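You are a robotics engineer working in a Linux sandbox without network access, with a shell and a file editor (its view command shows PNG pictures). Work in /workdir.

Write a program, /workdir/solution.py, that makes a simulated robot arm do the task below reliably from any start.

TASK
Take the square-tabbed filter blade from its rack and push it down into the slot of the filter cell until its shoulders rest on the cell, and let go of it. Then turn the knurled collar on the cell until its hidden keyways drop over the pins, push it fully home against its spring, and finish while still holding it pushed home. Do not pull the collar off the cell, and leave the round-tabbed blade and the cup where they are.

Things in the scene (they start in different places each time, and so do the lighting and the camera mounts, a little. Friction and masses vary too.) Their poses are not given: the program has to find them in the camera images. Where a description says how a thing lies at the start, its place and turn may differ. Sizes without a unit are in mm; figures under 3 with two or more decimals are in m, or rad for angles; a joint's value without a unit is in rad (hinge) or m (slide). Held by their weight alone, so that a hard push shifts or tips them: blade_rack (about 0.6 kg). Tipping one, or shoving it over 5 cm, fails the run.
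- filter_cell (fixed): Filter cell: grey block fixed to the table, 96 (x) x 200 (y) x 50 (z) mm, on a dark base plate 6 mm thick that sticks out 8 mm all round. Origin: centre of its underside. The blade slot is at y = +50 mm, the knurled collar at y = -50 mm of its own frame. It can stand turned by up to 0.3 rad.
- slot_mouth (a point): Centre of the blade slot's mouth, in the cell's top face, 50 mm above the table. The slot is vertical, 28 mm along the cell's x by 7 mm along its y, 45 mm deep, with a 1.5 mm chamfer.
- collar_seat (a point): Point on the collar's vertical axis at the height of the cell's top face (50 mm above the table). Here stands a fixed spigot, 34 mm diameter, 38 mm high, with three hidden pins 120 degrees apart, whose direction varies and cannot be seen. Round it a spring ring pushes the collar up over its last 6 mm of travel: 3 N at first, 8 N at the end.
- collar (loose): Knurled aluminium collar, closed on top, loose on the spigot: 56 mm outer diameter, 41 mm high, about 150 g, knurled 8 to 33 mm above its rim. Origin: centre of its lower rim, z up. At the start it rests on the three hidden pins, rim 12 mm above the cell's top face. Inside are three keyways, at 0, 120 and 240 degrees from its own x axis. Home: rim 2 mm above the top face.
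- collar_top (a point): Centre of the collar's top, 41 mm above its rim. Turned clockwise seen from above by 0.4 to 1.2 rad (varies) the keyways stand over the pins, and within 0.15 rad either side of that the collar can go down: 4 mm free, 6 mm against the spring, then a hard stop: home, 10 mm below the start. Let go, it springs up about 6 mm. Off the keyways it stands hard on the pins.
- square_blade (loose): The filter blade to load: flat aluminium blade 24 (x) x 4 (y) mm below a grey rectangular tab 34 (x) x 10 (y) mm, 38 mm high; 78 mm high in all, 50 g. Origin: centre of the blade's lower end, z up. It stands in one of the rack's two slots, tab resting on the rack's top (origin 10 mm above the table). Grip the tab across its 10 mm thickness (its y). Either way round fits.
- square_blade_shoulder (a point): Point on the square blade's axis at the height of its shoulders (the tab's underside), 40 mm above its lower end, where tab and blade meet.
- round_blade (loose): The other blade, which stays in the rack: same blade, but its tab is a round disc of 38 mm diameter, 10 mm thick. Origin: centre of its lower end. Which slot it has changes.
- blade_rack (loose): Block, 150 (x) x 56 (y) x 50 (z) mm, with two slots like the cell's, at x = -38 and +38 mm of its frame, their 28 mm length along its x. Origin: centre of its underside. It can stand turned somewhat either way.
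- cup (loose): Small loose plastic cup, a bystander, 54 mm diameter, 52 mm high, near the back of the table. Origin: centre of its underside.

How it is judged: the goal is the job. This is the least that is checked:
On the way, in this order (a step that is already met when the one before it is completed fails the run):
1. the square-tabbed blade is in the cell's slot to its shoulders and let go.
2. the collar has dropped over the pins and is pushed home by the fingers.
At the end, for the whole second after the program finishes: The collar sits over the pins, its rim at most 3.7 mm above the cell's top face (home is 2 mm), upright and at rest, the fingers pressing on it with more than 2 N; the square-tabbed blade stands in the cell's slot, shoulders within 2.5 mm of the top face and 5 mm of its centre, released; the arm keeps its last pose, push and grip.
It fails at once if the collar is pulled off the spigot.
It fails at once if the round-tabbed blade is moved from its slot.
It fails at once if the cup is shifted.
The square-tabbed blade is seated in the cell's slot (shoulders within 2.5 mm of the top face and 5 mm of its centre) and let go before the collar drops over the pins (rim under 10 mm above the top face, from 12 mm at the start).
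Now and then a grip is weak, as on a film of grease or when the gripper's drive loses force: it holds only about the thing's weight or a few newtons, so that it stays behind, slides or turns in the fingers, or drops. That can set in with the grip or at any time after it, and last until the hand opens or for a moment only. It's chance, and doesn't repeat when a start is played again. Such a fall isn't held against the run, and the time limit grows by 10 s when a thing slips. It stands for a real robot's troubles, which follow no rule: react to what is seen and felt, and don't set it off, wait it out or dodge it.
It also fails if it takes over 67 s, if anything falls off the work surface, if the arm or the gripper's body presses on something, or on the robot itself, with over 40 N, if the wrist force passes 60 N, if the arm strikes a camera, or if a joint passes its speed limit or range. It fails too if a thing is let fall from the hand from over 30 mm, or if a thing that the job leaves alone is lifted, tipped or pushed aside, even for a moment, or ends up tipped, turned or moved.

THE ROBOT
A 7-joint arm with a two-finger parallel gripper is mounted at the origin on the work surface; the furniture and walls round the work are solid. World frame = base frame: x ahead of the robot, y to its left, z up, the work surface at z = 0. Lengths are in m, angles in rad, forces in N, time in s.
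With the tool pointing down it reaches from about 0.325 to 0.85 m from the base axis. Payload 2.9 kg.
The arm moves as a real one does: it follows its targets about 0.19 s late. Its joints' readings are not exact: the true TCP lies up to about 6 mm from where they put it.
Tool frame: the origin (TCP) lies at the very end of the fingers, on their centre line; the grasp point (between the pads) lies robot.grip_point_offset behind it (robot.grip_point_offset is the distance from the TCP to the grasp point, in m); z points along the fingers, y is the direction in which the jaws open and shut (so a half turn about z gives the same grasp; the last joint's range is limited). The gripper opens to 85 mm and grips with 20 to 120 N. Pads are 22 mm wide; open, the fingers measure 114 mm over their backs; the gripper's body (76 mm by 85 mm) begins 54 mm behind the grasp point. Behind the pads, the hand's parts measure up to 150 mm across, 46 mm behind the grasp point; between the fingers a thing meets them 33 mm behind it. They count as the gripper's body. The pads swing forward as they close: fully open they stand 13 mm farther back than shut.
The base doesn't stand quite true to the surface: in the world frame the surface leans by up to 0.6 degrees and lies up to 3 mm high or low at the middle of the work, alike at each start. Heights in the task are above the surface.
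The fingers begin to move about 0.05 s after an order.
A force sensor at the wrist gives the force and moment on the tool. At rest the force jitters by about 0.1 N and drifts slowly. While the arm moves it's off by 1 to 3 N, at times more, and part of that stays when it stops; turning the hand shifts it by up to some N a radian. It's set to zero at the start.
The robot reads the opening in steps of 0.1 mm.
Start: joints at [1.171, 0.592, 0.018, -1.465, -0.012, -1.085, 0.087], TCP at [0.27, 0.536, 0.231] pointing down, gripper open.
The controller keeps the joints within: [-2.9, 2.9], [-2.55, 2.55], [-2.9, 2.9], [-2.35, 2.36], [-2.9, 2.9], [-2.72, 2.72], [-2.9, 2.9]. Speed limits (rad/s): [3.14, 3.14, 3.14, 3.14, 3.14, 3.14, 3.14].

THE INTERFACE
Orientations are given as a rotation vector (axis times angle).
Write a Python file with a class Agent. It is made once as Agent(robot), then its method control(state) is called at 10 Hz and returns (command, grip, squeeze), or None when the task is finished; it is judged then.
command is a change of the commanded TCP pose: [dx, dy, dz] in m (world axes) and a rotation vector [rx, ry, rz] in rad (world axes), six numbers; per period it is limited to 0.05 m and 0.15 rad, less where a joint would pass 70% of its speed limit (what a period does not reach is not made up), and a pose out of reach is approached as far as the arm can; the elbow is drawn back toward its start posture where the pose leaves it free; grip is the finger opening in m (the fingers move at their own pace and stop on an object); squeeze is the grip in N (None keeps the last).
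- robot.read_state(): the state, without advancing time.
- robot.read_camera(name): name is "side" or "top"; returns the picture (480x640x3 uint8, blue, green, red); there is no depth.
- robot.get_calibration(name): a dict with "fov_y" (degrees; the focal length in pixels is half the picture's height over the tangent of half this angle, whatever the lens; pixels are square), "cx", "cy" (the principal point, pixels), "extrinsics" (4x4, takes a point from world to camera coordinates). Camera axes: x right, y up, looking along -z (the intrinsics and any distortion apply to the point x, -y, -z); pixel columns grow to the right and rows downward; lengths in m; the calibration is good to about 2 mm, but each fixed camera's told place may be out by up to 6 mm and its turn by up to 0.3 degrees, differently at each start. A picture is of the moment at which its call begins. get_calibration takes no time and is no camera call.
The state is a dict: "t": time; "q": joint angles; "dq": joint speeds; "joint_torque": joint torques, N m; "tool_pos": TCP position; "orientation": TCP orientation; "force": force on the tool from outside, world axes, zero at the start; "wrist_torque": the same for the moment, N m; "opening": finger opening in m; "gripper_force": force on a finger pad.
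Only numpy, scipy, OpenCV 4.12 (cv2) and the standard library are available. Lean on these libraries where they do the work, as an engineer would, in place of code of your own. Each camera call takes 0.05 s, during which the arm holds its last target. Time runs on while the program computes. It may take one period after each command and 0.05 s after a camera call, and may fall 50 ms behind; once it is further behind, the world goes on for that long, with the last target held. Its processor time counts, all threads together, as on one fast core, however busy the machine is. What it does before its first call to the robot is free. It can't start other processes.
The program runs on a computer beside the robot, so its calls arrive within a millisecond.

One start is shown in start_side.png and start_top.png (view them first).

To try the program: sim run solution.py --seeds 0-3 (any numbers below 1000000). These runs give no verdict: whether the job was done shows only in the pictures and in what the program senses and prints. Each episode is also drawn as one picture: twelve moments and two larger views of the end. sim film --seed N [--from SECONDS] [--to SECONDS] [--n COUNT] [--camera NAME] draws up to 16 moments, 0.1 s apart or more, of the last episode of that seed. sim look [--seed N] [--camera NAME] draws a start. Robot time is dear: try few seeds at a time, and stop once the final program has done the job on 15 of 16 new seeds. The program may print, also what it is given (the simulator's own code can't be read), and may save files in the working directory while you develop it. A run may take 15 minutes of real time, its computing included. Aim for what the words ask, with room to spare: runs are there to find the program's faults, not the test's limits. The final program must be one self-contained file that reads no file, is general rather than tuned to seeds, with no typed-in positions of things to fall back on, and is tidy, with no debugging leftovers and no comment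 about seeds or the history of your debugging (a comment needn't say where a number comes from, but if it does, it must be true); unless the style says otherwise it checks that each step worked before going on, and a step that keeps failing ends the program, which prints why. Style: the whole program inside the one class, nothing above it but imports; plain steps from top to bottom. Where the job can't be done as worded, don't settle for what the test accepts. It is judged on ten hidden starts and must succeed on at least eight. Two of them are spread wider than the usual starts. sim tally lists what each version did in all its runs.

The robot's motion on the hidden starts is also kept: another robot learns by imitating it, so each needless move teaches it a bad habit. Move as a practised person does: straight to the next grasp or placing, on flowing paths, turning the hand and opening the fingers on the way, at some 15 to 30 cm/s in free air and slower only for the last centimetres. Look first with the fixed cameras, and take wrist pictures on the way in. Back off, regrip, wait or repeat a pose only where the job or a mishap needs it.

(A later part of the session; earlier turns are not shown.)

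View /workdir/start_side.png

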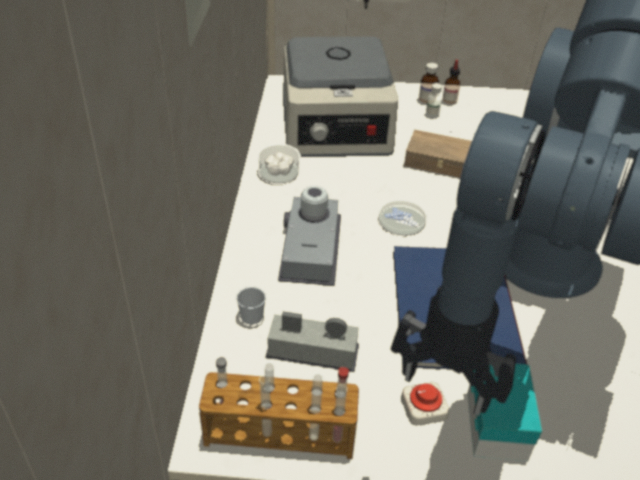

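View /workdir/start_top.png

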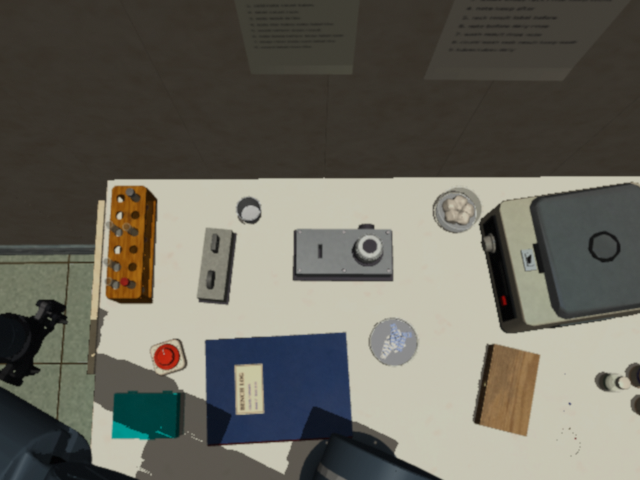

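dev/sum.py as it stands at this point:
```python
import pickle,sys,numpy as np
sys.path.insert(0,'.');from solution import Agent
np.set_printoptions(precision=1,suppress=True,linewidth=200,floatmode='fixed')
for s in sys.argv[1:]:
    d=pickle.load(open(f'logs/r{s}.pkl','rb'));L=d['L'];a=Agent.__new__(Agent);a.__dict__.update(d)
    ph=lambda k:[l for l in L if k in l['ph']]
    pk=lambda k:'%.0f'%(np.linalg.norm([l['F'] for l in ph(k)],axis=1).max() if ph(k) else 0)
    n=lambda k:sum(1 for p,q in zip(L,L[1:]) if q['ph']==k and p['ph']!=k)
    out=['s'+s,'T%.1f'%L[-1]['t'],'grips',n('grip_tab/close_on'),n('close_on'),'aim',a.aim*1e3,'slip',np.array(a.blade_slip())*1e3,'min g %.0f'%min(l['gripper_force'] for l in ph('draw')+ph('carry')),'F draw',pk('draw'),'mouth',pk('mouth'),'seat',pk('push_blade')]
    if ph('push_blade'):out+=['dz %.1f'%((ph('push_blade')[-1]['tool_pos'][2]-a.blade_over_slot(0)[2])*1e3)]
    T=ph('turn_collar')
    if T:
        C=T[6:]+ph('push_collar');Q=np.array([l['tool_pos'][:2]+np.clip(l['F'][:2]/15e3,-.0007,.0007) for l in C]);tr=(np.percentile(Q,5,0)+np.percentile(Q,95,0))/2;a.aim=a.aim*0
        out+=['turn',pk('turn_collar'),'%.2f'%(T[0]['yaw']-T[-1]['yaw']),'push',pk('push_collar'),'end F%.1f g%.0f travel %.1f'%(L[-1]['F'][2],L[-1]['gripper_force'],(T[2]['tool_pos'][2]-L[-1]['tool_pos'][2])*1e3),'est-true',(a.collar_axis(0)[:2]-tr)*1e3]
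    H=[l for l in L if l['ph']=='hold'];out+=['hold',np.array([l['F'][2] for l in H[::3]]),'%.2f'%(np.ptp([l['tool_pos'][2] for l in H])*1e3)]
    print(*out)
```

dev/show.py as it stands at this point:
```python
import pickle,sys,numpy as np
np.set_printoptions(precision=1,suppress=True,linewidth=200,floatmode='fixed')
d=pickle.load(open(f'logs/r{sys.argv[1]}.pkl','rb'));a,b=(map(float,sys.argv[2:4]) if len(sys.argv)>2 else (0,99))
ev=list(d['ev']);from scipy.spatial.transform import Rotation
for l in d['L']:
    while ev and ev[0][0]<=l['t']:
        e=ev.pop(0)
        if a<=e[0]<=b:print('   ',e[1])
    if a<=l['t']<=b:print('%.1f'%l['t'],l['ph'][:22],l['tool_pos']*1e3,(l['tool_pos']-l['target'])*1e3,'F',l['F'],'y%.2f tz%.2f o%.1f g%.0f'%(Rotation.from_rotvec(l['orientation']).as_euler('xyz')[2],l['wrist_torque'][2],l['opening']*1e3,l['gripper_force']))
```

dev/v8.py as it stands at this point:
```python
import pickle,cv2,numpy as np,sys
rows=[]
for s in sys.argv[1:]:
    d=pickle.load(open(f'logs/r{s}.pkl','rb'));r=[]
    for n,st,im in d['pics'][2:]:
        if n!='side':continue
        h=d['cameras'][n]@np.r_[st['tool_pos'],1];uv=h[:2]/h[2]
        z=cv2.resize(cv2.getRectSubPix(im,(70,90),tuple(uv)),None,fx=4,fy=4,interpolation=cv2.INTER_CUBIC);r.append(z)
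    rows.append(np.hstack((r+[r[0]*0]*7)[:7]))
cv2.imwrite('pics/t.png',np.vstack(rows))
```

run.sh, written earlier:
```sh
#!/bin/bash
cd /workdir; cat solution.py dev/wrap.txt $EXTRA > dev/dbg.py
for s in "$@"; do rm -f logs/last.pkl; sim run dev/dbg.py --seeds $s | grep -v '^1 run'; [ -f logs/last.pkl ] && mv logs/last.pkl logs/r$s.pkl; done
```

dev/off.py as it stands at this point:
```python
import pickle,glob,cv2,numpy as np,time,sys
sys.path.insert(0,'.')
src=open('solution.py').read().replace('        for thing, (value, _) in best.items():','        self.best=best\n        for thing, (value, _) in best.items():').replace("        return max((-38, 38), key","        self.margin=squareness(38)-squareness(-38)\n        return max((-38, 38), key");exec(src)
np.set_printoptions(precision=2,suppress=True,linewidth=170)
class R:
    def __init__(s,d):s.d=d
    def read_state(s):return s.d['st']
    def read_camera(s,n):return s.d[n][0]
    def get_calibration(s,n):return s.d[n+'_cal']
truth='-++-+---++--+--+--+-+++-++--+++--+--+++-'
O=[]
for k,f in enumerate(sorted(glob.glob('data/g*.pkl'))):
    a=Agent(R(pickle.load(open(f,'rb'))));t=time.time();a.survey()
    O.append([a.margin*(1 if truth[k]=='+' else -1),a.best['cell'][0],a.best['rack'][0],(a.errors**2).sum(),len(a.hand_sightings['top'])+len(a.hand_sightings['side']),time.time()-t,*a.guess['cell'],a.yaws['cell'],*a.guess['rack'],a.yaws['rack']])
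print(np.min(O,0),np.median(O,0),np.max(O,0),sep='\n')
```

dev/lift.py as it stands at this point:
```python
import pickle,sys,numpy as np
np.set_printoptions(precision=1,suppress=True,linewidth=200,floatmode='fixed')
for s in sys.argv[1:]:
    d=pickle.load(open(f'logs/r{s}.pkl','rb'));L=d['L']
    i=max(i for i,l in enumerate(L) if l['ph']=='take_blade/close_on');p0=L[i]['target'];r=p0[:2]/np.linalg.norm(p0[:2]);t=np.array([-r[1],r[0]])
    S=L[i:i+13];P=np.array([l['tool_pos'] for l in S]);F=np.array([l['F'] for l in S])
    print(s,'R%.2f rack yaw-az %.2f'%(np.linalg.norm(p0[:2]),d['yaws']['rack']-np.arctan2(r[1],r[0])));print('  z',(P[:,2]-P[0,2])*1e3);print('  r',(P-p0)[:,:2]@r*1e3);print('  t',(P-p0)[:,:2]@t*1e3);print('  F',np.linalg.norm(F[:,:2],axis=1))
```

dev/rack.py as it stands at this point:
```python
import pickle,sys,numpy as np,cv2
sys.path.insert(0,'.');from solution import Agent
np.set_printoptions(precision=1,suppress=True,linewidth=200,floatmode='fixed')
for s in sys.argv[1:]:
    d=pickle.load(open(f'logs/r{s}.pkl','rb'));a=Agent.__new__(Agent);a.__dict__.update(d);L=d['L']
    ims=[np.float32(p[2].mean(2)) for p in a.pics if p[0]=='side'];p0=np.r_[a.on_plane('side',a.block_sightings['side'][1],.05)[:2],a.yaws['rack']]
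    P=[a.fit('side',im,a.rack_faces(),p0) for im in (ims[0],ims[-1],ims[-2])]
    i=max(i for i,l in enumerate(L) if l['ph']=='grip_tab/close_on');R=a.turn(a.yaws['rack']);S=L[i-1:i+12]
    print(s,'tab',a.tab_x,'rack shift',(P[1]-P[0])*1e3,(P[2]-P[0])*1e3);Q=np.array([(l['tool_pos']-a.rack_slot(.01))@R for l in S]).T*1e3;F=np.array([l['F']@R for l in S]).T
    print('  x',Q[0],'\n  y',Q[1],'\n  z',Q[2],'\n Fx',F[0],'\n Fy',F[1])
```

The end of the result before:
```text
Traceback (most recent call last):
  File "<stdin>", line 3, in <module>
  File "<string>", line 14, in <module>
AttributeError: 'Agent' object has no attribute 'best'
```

```bash
cd /workdir && sed -i 's/for thing, (value/for block, (value/g' dev/off.py && python - <<'E'
exec(open('dev/off.py').read());O=np.array(O)
for k in np.argsort(O[:,11])[:3].tolist()+np.argsort(-O[:,10])[:3].tolist()+np.argsort(-O[:,7])[:2].tolist():print(k,sorted(glob.glob('data/g*.pkl'))[k],O[k,6:])
E
```

```text
[ 0.29  1.06  0.68  0.18  2.    0.83  0.4  -0.13 -0.29  0.4   0.17 -0.79]
[ 0.57  1.2   0.92  2.7   2.    0.89  0.49 -0.   -0.1   0.49  0.27 -0.05]
[0.85 1.25 0.97 8.9  2.   1.08 0.55 0.12 0.27 0.56 0.36 0.46]
17 data/g017.pkl [ 0.55  0.12 -0.25  0.41  0.21 -0.79]
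35 data/g035.pkl [ 0.48  0.06  0.27  0.54  0.25 -0.69]
31 data/g031.pkl [ 0.51 -0.04 -0.02  0.42  0.17 -0.45]
32 data/g032.pkl [ 0.55 -0.01 -0.11  0.56  0.36  0.02]
24 data/g024.pkl [0.52 0.07 0.   0.4  0.35 0.25]
37 data/g037.pkl [ 0.54 -0.06  0.12  0.45  0.34 -0.06]
19 data/g019.pkl [ 0.44  0.12 -0.26  0.52  0.31  0.15]
17 data/g017.pkl [ 0.55  0.12 -0.25  0.41  0.21 -0.79]
```

```bash
cd /workdir && cat dev/grab.py; python - <<'E'
exec(open('dev/off.py').read());O=np.array(O)
for s in range(6,22):
    d=pickle.load(open(f'logs/r{s}.pkl','rb'));v=np.r_[d['guess']['cell'],d['yaws']['cell'],d['guess']['rack'],d['yaws']['rack']];e=np.abs(O[:,6:]-v).max(1);print(s,e.argmin(),e.min().round(3),v)
E
```

```text
import numpy as np, cv2, pickle, time, os
class Agent:
    def __init__(s, robot):
        s.r=robot
        d={'st':robot.read_state(),'gpo':robot.grip_point_offset}
        for n in ('side','top'):
            d[n]=[robot.read_camera(n) for _ in range(3)]
            d[n+'_cal']=robot.get_calibration(n)
        k=len(os.listdir('/workdir/data'))
        pickle.dump(d,open('/workdir/data/g%03d.pkl'%k,'wb'))
        np.set_printoptions(precision=4,suppress=True)
        if k==0: print(d['st'],d['gpo'],d['side_cal'],d['top_cal'],[a for a in dir(robot) if a[0]!='_'])
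    def control(s,st): return None
[ 0.29  1.06  0.68  0.18  2.    0.84  0.4  -0.13 -0.29  0.4   0.17 -0.79]
[ 0.57  1.2   0.92  2.7   2.    0.93  0.49 -0.   -0.1   0.49  0.27 -0.05]
[0.85 1.25 0.97 8.9  2.   1.19 0.55 0.12 0.27 0.56 0.36 0.46]
6 6 0.0 [ 0.54  0.   -0.08  0.52  0.28 -0.09]
7 7 0.001 [ 0.48  0.03 -0.16  0.51  0.21 -0.36]
8 8 0.0 [ 0.49 -0.03  0.17  0.51  0.17  0.05]
9 9 0.0 [ 0.51 -0.01  0.17  0.49  0.24 -0.37]
10 10 0.0 [ 0.4  -0.13 -0.21  0.54  0.33  0.02]
11 11 0.0 [ 0.41 -0.11 -0.28  0.54  0.33  0.02]
12 13 0.0 [ 0.49  0.06 -0.19  0.44  0.27 -0.23]
13 15 0.0 [ 0.54 -0.02 -0.14  0.43  0.3  -0.41]
14 12 0.001 [0.52 0.02 0.22 0.49 0.26 0.02]
15 14 0.0 [ 0.43 -0.09 -0.27  0.41  0.31  0.19]
16 18 0.002 [ 0.49 -0.06 -0.09  0.49  0.21  0.46]
17 16 0.001 [ 0.51 -0.05 -0.08  0.42  0.25 -0.27]
18 17 0.0 [ 0.55  0.12 -0.25  0.41  0.21 -0.79]
19 19 0.0 [ 0.44  0.12 -0.26  0.52  0.31  0.15]
20 20 0.0 [0.47 0.02 0.01 0.46 0.31 0.39]
21 21 0.001 [ 0.45 -0.07 -0.25  0.54  0.29  0.12]
```

```bash
cd /workdir && cat > dev/yaw.py <<'E'
import pickle,sys,numpy as np
from scipy.spatial.transform import Rotation
L=pickle.load(open(f'logs/r{sys.argv[1]}.pkl','rb'))['L'];l=[l for l in L if 'close_on' in l['ph']][0]
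print('max step',np.abs(np.diff([l['yaw'] for l in L])).max(),'yaw err',Rotation.from_rotvec(l['orientation']).as_euler('xyz')[2]-l['yaw'])
E
python dev/yaw.py 18; EXTRA=dev/f1.txt dev/run.sh 18; python dev/sum.py 18; python dev/yaw.py 18
```

```text
max step 0.16238865126085789 yaw err 0.08594078175738318
seed 18: ran (39.58 s, 0.43 s of it while the program computed)
  peaks (forces smoothed over 0.04 s; joint_speed as a share of its limit): {'wrist_N': 32.19, 'joint_speed': 0.29}
  printed:
    inject stay 5.1
    The blade slipped; taking it again in the rack.
    The blade met the slot's edge; trying beside it.
    The blade met the slot's edge; trying beside it.
    The blade met the slot's edge; trying beside it.
    inject inslot 19.9
    The blade slipped; taking it again in the cell.
    inject push 27.9
    The collar is not home; taking it again.
    The blade is loaded and the collar is held home with 13 N.
seed 18 drawn, picture: /workdir/pics/film_68_18.png
s18 T38.3 grips 3 2 aim [-3.5  0.0] slip [0.0 0.0] min g 0 F draw 8 mouth 17 seat 1 dz 29.8 turn 20 0.79 push 32 end F19.2 g34 travel 6.5 est-true [0.7 0.5] hold [13.3 14.7 17.7 18.8] 0.04
max step 0.10999999994191523 yaw err -0.000622082009917202
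```

```bash
cd /workdir && sim run solution.py --seeds 100-103 | grep -v 'printed:'; sim run solution.py --seeds 104-107 | grep -v 'printed:'
```

```text
seed 100: ran (18.86 s, 0.81 s of it while the program computed)
  peaks (forces smoothed over 0.04 s; joint_speed as a share of its limit): {'wrist_N': 33.61, 'joint_speed': 0.18}
    The blade is loaded and the collar is held home with 13 N.
seed 101: ran (19.32 s, 1.07 s of it while the program computed)
  peaks (forces smoothed over 0.04 s; joint_speed as a share of its limit): {'wrist_N': 23.59, 'joint_speed': 0.19}
    The blade is loaded and the collar is held home with 19 N.
seed 102: ran (18.37 s, 0.72 s of it while the program computed)
  peaks (forces smoothed over 0.04 s; joint_speed as a share of its limit): {'wrist_N': 26.09, 'joint_speed': 0.14}
    The blade is loaded and the collar is held home with 17 N.
seed 103: ran (21.21 s, 0.66 s of it while the program computed)
  peaks (forces smoothed over 0.04 s; joint_speed as a share of its limit): {'wrist_N': 35.56, 'joint_speed': 0.43}
    The blade slipped; taking it again in the cell.
    The blade is loaded and the collar is held home with 19 N.
seed 100 drawn, picture: /workdir/pics/film_72_100.png
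seed 101 drawn, picture: /workdir/pics/film_72_101.png
seed 102 drawn, picture: /workdir/pics/film_72_102.png
seed 103 drawn, picture: /workdir/pics/film_72_103.png
4 run
seed 104: ran (18.87 s, 0.62 s of it while the program computed)
  peaks (forces smoothed over 0.04 s; joint_speed as a share of its limit): {'wrist_N': 34.07, 'joint_speed': 0.18}
    The blade is loaded and the collar is held home with 18 N.
seed 105: ran (18.05 s, 0.6 s of it while the program computed)
  peaks (forces smoothed over 0.04 s; joint_speed as a share of its limit): {'wrist_N': 23.59, 'joint_speed': 0.18}
    The blade is loaded and the collar is held home with 19 N.
seed 106: ran (17.66 s, 0.61 s of it while the program computed)
  peaks (forces smoothed over 0.04 s; joint_speed as a share of its limit): {'wrist_N': 24.79, 'joint_speed': 0.2}
    The blade is loaded and the collar is held home with 18 N.
seed 107: ran (29.44 s, 0.59 s of it while the program computed)
  peaks (forces smoothed over 0.04 s; joint_speed as a share of its limit): {'wrist_N': 32.41, 'joint_speed': 0.22}
    The blade met the slot's edge; trying beside it.
    The blade met the slot's edge; trying beside it.
    The blade met the slot's edge; trying beside it.
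    The blade met the slot's edge; trying beside it.
    The blade is loaded and the collar is held home with 12 N.
seed 104 drawn, picture: /workdir/pics/film_76_104.png
seed 105 drawn, picture: /workdir/pics/film_76_105.png
seed 106 drawn, picture: /workdir/pics/film_76_106.png
seed 107 drawn, picture: /workdir/pics/film_76_107.png
4 run
```

```bash
cd /workdir && sim tally | tail -3; sim film --seed 103 --from 6 --to 13.5 --n 16 --camera side; sim film --seed 107 --from 4 --to 21 --n 16 --camera side
```

View /workdir/pics/film_72_103.png

View /workdir/pics/film_76_107.png

```text
version 13, dev/dbg.py: 4 runs, on seeds 18-21; peak wrist force 33 N, highest fall 0 mm, largest shift of a thing to be left alone 2 mm
version 14, dev/dbg.py: 1 runs, on seeds 18; peak wrist force 32 N, highest fall 13 mm, largest shift of a thing to be left alone 0 mm
version 15, solution.py as it stands: 8 runs, on seeds 100-107; peak wrist force 36 N, highest fall 0 mm, largest shift of a thing to be left alone 2 mm
picture: /workdir/pics/part_0_103.png
picture: /workdir/pics/part_1_107.png
```

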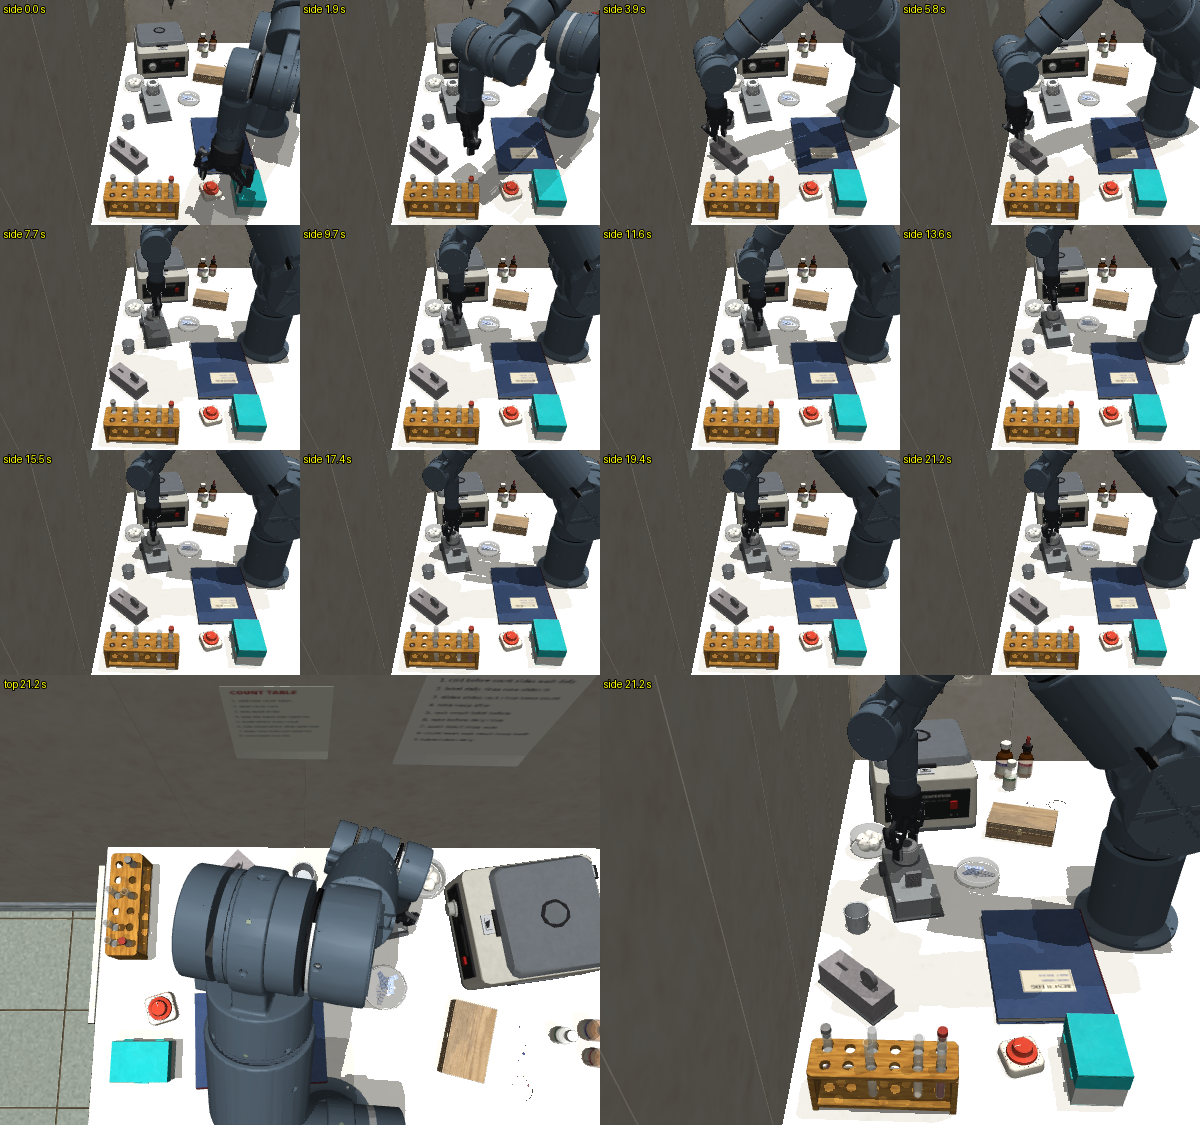

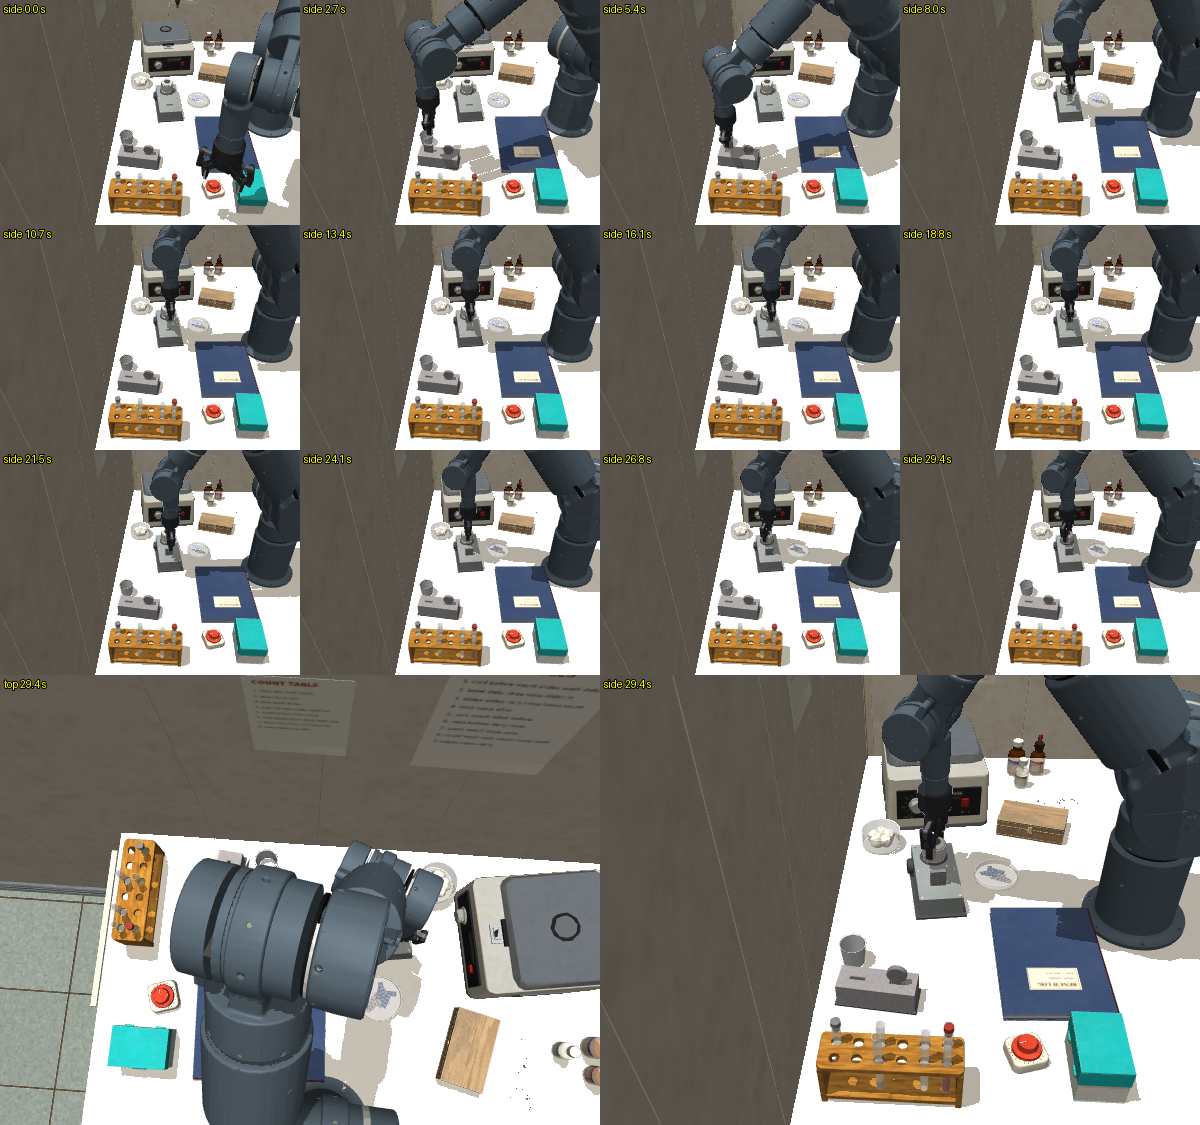

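```bash
cd /workdir && dev/run.sh 103 107 | grep -v 'drawn\|printed'; python dev/sum.py 103 107; for s in 103 107; do python dev/show.py $s 0 30 | grep '  slip'; done; python dev/v8.py 103 107
```

View /workdir/pics/t.png

```text
seed 103: ran (20.61 s, 0.56 s of it while the program computed)
  peaks (forces smoothed over 0.04 s; joint_speed as a share of its limit): {'wrist_N': 35.94, 'joint_speed': 0.43}
    The blade is loaded and the collar is held home with 14 N.
seed 107: ran (30.26 s, 0.31 s of it while the program computed)
  peaks (forces smoothed over 0.04 s; joint_speed as a share of its limit): {'wrist_N': 32.27, 'joint_speed': 0.22}
    The blade met the slot's edge; trying beside it.
    The blade met the slot's edge; trying beside it.
    The blade met the slot's edge; trying beside it.
    The blade met the slot's edge; trying beside it.
    The blade is loaded and the collar is held home with 12 N.
s103 T19.3 grips 1 1 aim [0.0 0.0] slip [0.0 0.0] min g 26 F draw 9 mouth 1 seat 5 dz 0.4 turn 22 0.75 push 36 end F16.4 g16 travel 10.5 est-true [0.0 1.3] hold [13.9 16.1 16.3 16.2] 0.01
s107 T29.0 grips 1 1 aim [3.5 0.0] slip [0.0 0.0] min g 27 F draw 19 mouth 30 seat 1 dz -0.1 turn 23 0.43 push 33 end F13.4 g15 travel 10.9 est-true [-0.2 -0.4] hold [12.1 13.3 13.4 13.6] 0.02
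    slip [0. 0.] this [-2.   -0.02]
    slip [0. 0.] this [0.   0.03]
    slip [0. 0.] this [2.   0.04]
    slip [0. 0.] this [-1.    0.04]
    slip [0. 0.] this [-3.   -0.08]
    slip [0. 0.] this [-1.  0.]
    slip [0. 0.] this [ 1.   -0.04]
    slip [0. 0.] this [ 0.   -0.04]
```

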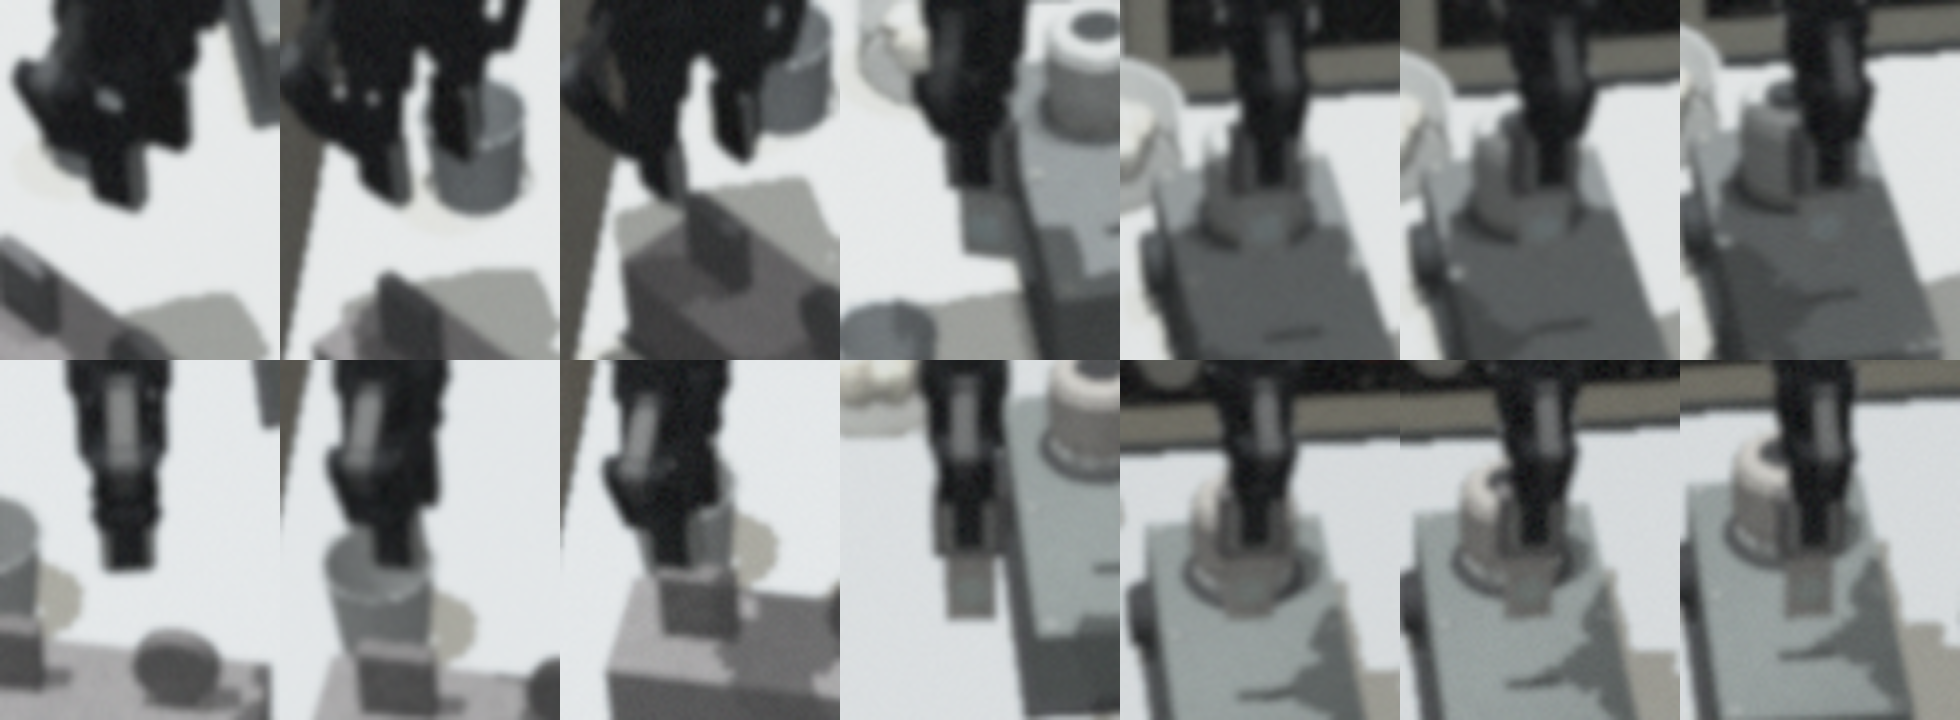

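```bash
cd /workdir && python dev/rack.py 107 2>&1 | tail -7; sed -i "s/a.rack_slot(.01)/a.slot('rack',.01)/" dev/rack.py; python dev/rack.py 107; python dev/show.py 107 3.8 5.4 | cut -c1-120;python dev/show.py 107 8.3 22 | grep -B1 'find_mouth \[' | cut -c1-120; python dev/show.py 107 19.3 21.5 | cut -c1-120
```

```text
107 tab 38 rack shift [ 0.1 -0.3 -2.9] [ 0.1 -0.3 -3.1]
Traceback (most recent call last):
  File "/workdir/dev/rack.py", line 9, in <module>
    print(s,'tab',a.tab_x,'rack shift',(P[1]-P[0])*1e3,(P[2]-P[0])*1e3);Q=np.array([(l['tool_pos']-a.rack_slot(.01))@R for l in S]).T*1e3;F=np.array([l['F']@R for l in S]).T
                                                                                                   ^^^^^^^^^^^
AttributeError: 'Agent' object has no attribute 'rack_slot'
107 tab 38 rack shift [ 0.1 -0.3 -2.9] [ 0.1 -0.3 -3.1]
  x [ 0.6  0.6  0.7  0.8  1.3  1.8  1.3 -0.9 -1.1  0.9  1.6  0.6 -0.1] 
  y [-0.2 -0.3 -0.3 -0.3 -0.3 -0.3 -0.2 -1.5 -1.6 -0.8 -0.0 -0.4 -0.7] 
  z [ 2.3  1.4  1.3  1.3  1.2  1.3  2.3  7.8 16.9 27.6 36.5 44.1 53.2] 
 Fx [ 0.0  0.3 -1.3 -2.7 -3.9 -1.6  0.6  0.1 -0.2  0.5  0.3  0.1  1.0] 
 Fy [ 0.0  0.2  0.1  0.3  0.0 -0.9  0.3  0.8  0.2  0.2  0.2 -0.2  0.3]
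3.8 grip_tab/glide [567.7 258.4  64.9] [ 0.1 -0.2  3.3] F [-3.4 -0.2  0.1] y-0.11 tz-0.09 o29.9 g0
3.9 grip_tab/glide [567.7 258.5  63.7] [ 0.1 -0.2  3.1] F [-3.3 -0.2  0.1] y-0.11 tz-0.10 o24.1 g0
4.0 grip_tab/glide [567.7 258.5  62.8] [ 0.2 -0.2  3.2] F [-3.2 -0.1  0.1] y-0.11 tz-0.08 o18.0 g0
4.1 grip_tab/glide [567.7 258.5  61.8] [ 0.2 -0.2  3.2] F [-3.1 -0.1  0.2] y-0.11 tz-0.08 o18.0 g0
4.2 grip_tab/close_on [567.7 258.5  60.9] [ 0.2 -0.1 -2.7] F [0.0 0.0 0.0] y-0.11 tz-0.08 o18.0 g0
4.3 grip_tab/close_on [567.7 258.5  60.0] [ 0.2 -0.2 -3.6] F [ 0.4  0.2 -0.0] y-0.11 tz-0.08 o12.1 g0
4.4 draw_blade/glide [567.8 258.5  59.9] [-0.2 -0.4 -5.1] F [-1.3  0.2  7.8] y-0.11 tz-0.08 o9.6 g28
4.5 draw_blade/glide [567.9 258.5  59.9] [-0.9 -0.8 -8.0] F [-2.6  0.6 14.1] y-0.11 tz-0.09 o9.6 g29
4.6 draw_blade/glide [568.3 258.4  59.9] [ -1.2  -1.2 -12.4] F [-3.9  0.4 18.8] y-0.11 tz-0.10 o9.6 g29
4.7 draw_blade/glide [568.9 258.4  59.9] [ -1.2  -1.5 -18.3] F [-1.7 -0.8  8.5] y-0.11 tz-0.09 o9.6 g28
4.8 draw_blade/glide [568.4 258.5  60.9] [ -2.0  -1.5 -25.7] F [ 0.6  0.2 -0.7] y-0.11 tz-0.09 o9.6 g27
4.9 draw_blade/glide [566.1 257.5  66.4] [ -3.4  -2.1 -27.1] F [ 0.2  0.8 -0.8] y-0.11 tz-0.09 o9.6 g27
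5.0 draw_blade/glide [565.9 257.4  75.5] [ -2.7  -1.8 -25.0] F [-0.1  0.2 -0.4] y-0.11 tz-0.09 o9.6 g27
5.1 draw_blade/glide [567.9 258.0  86.2] [  0.4  -0.7 -22.4] F [0.5 0.1 0.1] y-0.11 tz-0.10 o9.6 g27
5.2 draw_blade/glide [568.7 258.6  95.2] [  1.2  -0.0 -24.9] F [ 0.3  0.1 -0.0] y-0.11 tz-0.09 o9.6 g27
5.3 draw_blade/glide [567.7 258.4 102.7] [  0.2  -0.2 -25.9] F [ 0.1 -0.2 -0.8] y-0.11 tz-0.09 o9.6 g27
8.7 find_mouth/descend [419.9 -28.8  99.6] [-0.0 -1.9  3.0] F [ 0.1 -0.3  0.0] y0.14 tz-0.08 o9.6 g27
8.8 find_mouth [420.2 -29.0  99.3] [ 0.2 -2.1 -9.0] F [-2.0  1.4 20.6] y0.14 tz-0.08 o9.6 g30
--
11.1 find_mouth/descend [422.9 -29.5 100.2] [2.6 0.1 3.7] F [ 0.2 -0.0  0.3] y0.14 tz-0.09 o9.6 g27
11.2 find_mouth [422.8 -29.6  99.4] [ 2.4  0.1 -9.0] F [-0.2  1.4 14.0] y0.14 tz-0.08 o9.6 g29
--
13.6 find_mouth/descend [420.0 -23.8  99.7] [0.4 0.5 3.2] F [0.4 0.2 0.5] y0.14 tz-0.08 o9.6 g27
13.7 find_mouth [420.2 -24.3  99.2] [ 0.6 -0.0 -9.0] F [-1.1  1.8 17.0] y0.14 tz-0.08 o9.6 g29
--
16.1 find_mouth/descend [416.6 -27.9  99.6] [ 0.1 -0.4  3.1] F [-0.2 -0.6  0.1] y0.14 tz-0.10 o9.6 g27
16.2 find_mouth [416.8 -27.9  99.1] [ 0.3 -0.4 -9.0] F [-1.7  1.0 14.9] y0.14 tz-0.10 o9.6 g29
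19.4 push_blade/descend [423.5 -26.6  91.9] [ 0.0 -0.2 10.4] F [-0.4  0.3  0.3] y0.14 tz-0.07 o9.8 g10
19.5 push_blade/descend [423.5 -26.6  89.0] [ 0.0 -0.2 12.0] F [-0.8  0.4  0.6] y0.14 tz-0.08 o9.8 g10
19.6 push_blade/descend [423.5 -26.6  84.9] [ 0.0 -0.2 12.4] F [-1.0  0.3  0.5] y0.14 tz-0.08 o9.8 g10
19.7 push_blade/descend [423.5 -26.6  80.4] [ 0.0 -0.2 12.1] F [-1.0  0.3 -0.2] y0.14 tz-0.07 o9.8 g10
19.8 push_blade/descend [423.5 -26.6  75.9] [ 0.0 -0.2 10.5] F [-0.9  0.0  0.3] y0.14 tz-0.08 o9.8 g10
19.9 push_blade/descend [423.5 -26.6  71.6] [ 0.0 -0.2  8.0] F [-0.7  0.1 -0.1] y0.14 tz-0.08 o9.8 g10
20.0 push_blade/descend [423.5 -26.6  67.9] [ 0.0 -0.2  5.4] F [-0.5 -0.1 -0.1] y0.14 tz-0.09 o9.8 g10
20.1 push_blade/descend [423.5 -26.6  65.3] [ 0.0 -0.2  3.8] F [-0.6  0.0 -0.1] y0.14 tz-0.07 o9.8 g10
20.2 push_blade/descend [423.5 -26.6  63.8] [ 0.0 -0.2  3.2] F [-0.7  0.0  0.2] y0.14 tz-0.08 o9.8 g10
20.3 push_blade/descend [423.5 -26.6  62.8] [ 0.0 -0.2  3.2] F [-0.9  0.2  0.1] y0.14 tz-0.08 o9.8 g10
20.4 push_blade/descend [423.5 -26.6  61.8] [ 0.0 -0.2  3.2] F [-1.0  0.0  0.2] y0.14 tz-0.07 o9.8 g10
20.5 push_blade/descend [423.5 -26.6  60.7] [ 0.0 -0.2  3.2] F [-1.1 -0.0  0.2] y0.14 tz-0.08 o9.8 g10
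20.6 push_blade/descend [423.5 -26.6  59.7] [ 0.0 -0.2  3.1] F [-1.1  0.1  0.3] y0.14 tz-0.09 o9.8 g10
20.7  [423.5 -26.7  59.4] [ 0.0 -0.3 -2.0] F [-4.7  2.6 25.7] y0.14 tz-0.08 o9.8 g13
20.8 reach_collar/glide [424.3 -26.7  58.2] [ 0.8 -0.3 -7.7] F [ 0.8  0.3 -0.1] y0.14 tz-0.08 o15.8 g0
20.9 reach_collar/glide [424.6 -26.8  58.5] [  1.1  -0.4 -16.4] F [ 0.2 -0.2  1.3] y0.14 tz-0.07 o30.6 g0
21.0 reach_collar/glide [423.5 -26.7  58.2] [  0.0  -0.3 -30.2] F [ 0.3  0.2 -0.1] y0.14 tz-0.08 o35.0 g0
21.1 reach_collar/glide [419.0 -25.8  63.0] [ -4.5   0.6 -38.4] F [-0.0  0.4 -0.5] y0.14 tz-0.07 o35.0 g0
21.2 reach_collar/glide [416.8 -26.9  74.9] [ -7.7   9.3 -46.0] F [-0.8  0.1  0.0] y0.14 tz-0.07 o35.0 g0
21.3 reach_collar/glide [420.8 -27.1  90.5] [ -6.4  33.1 -42.1] F [0.2 0.0 1.4] y0.14 tz-0.07 o40.9 g0
21.4 reach_collar/glide [422.1 -30.0 106.4] [ -7.7  53.9 -29.4] F [-0.6 -0.5  0.1] y0.14 tz-0.09 o55.6 g0
21.5 reach_collar/glide [425.2 -40.2 121.9] [ -6.8  63.5 -11.9] F [0.7 1.5 1.6] y0.15 tz-0.08 o69.9 g0
```

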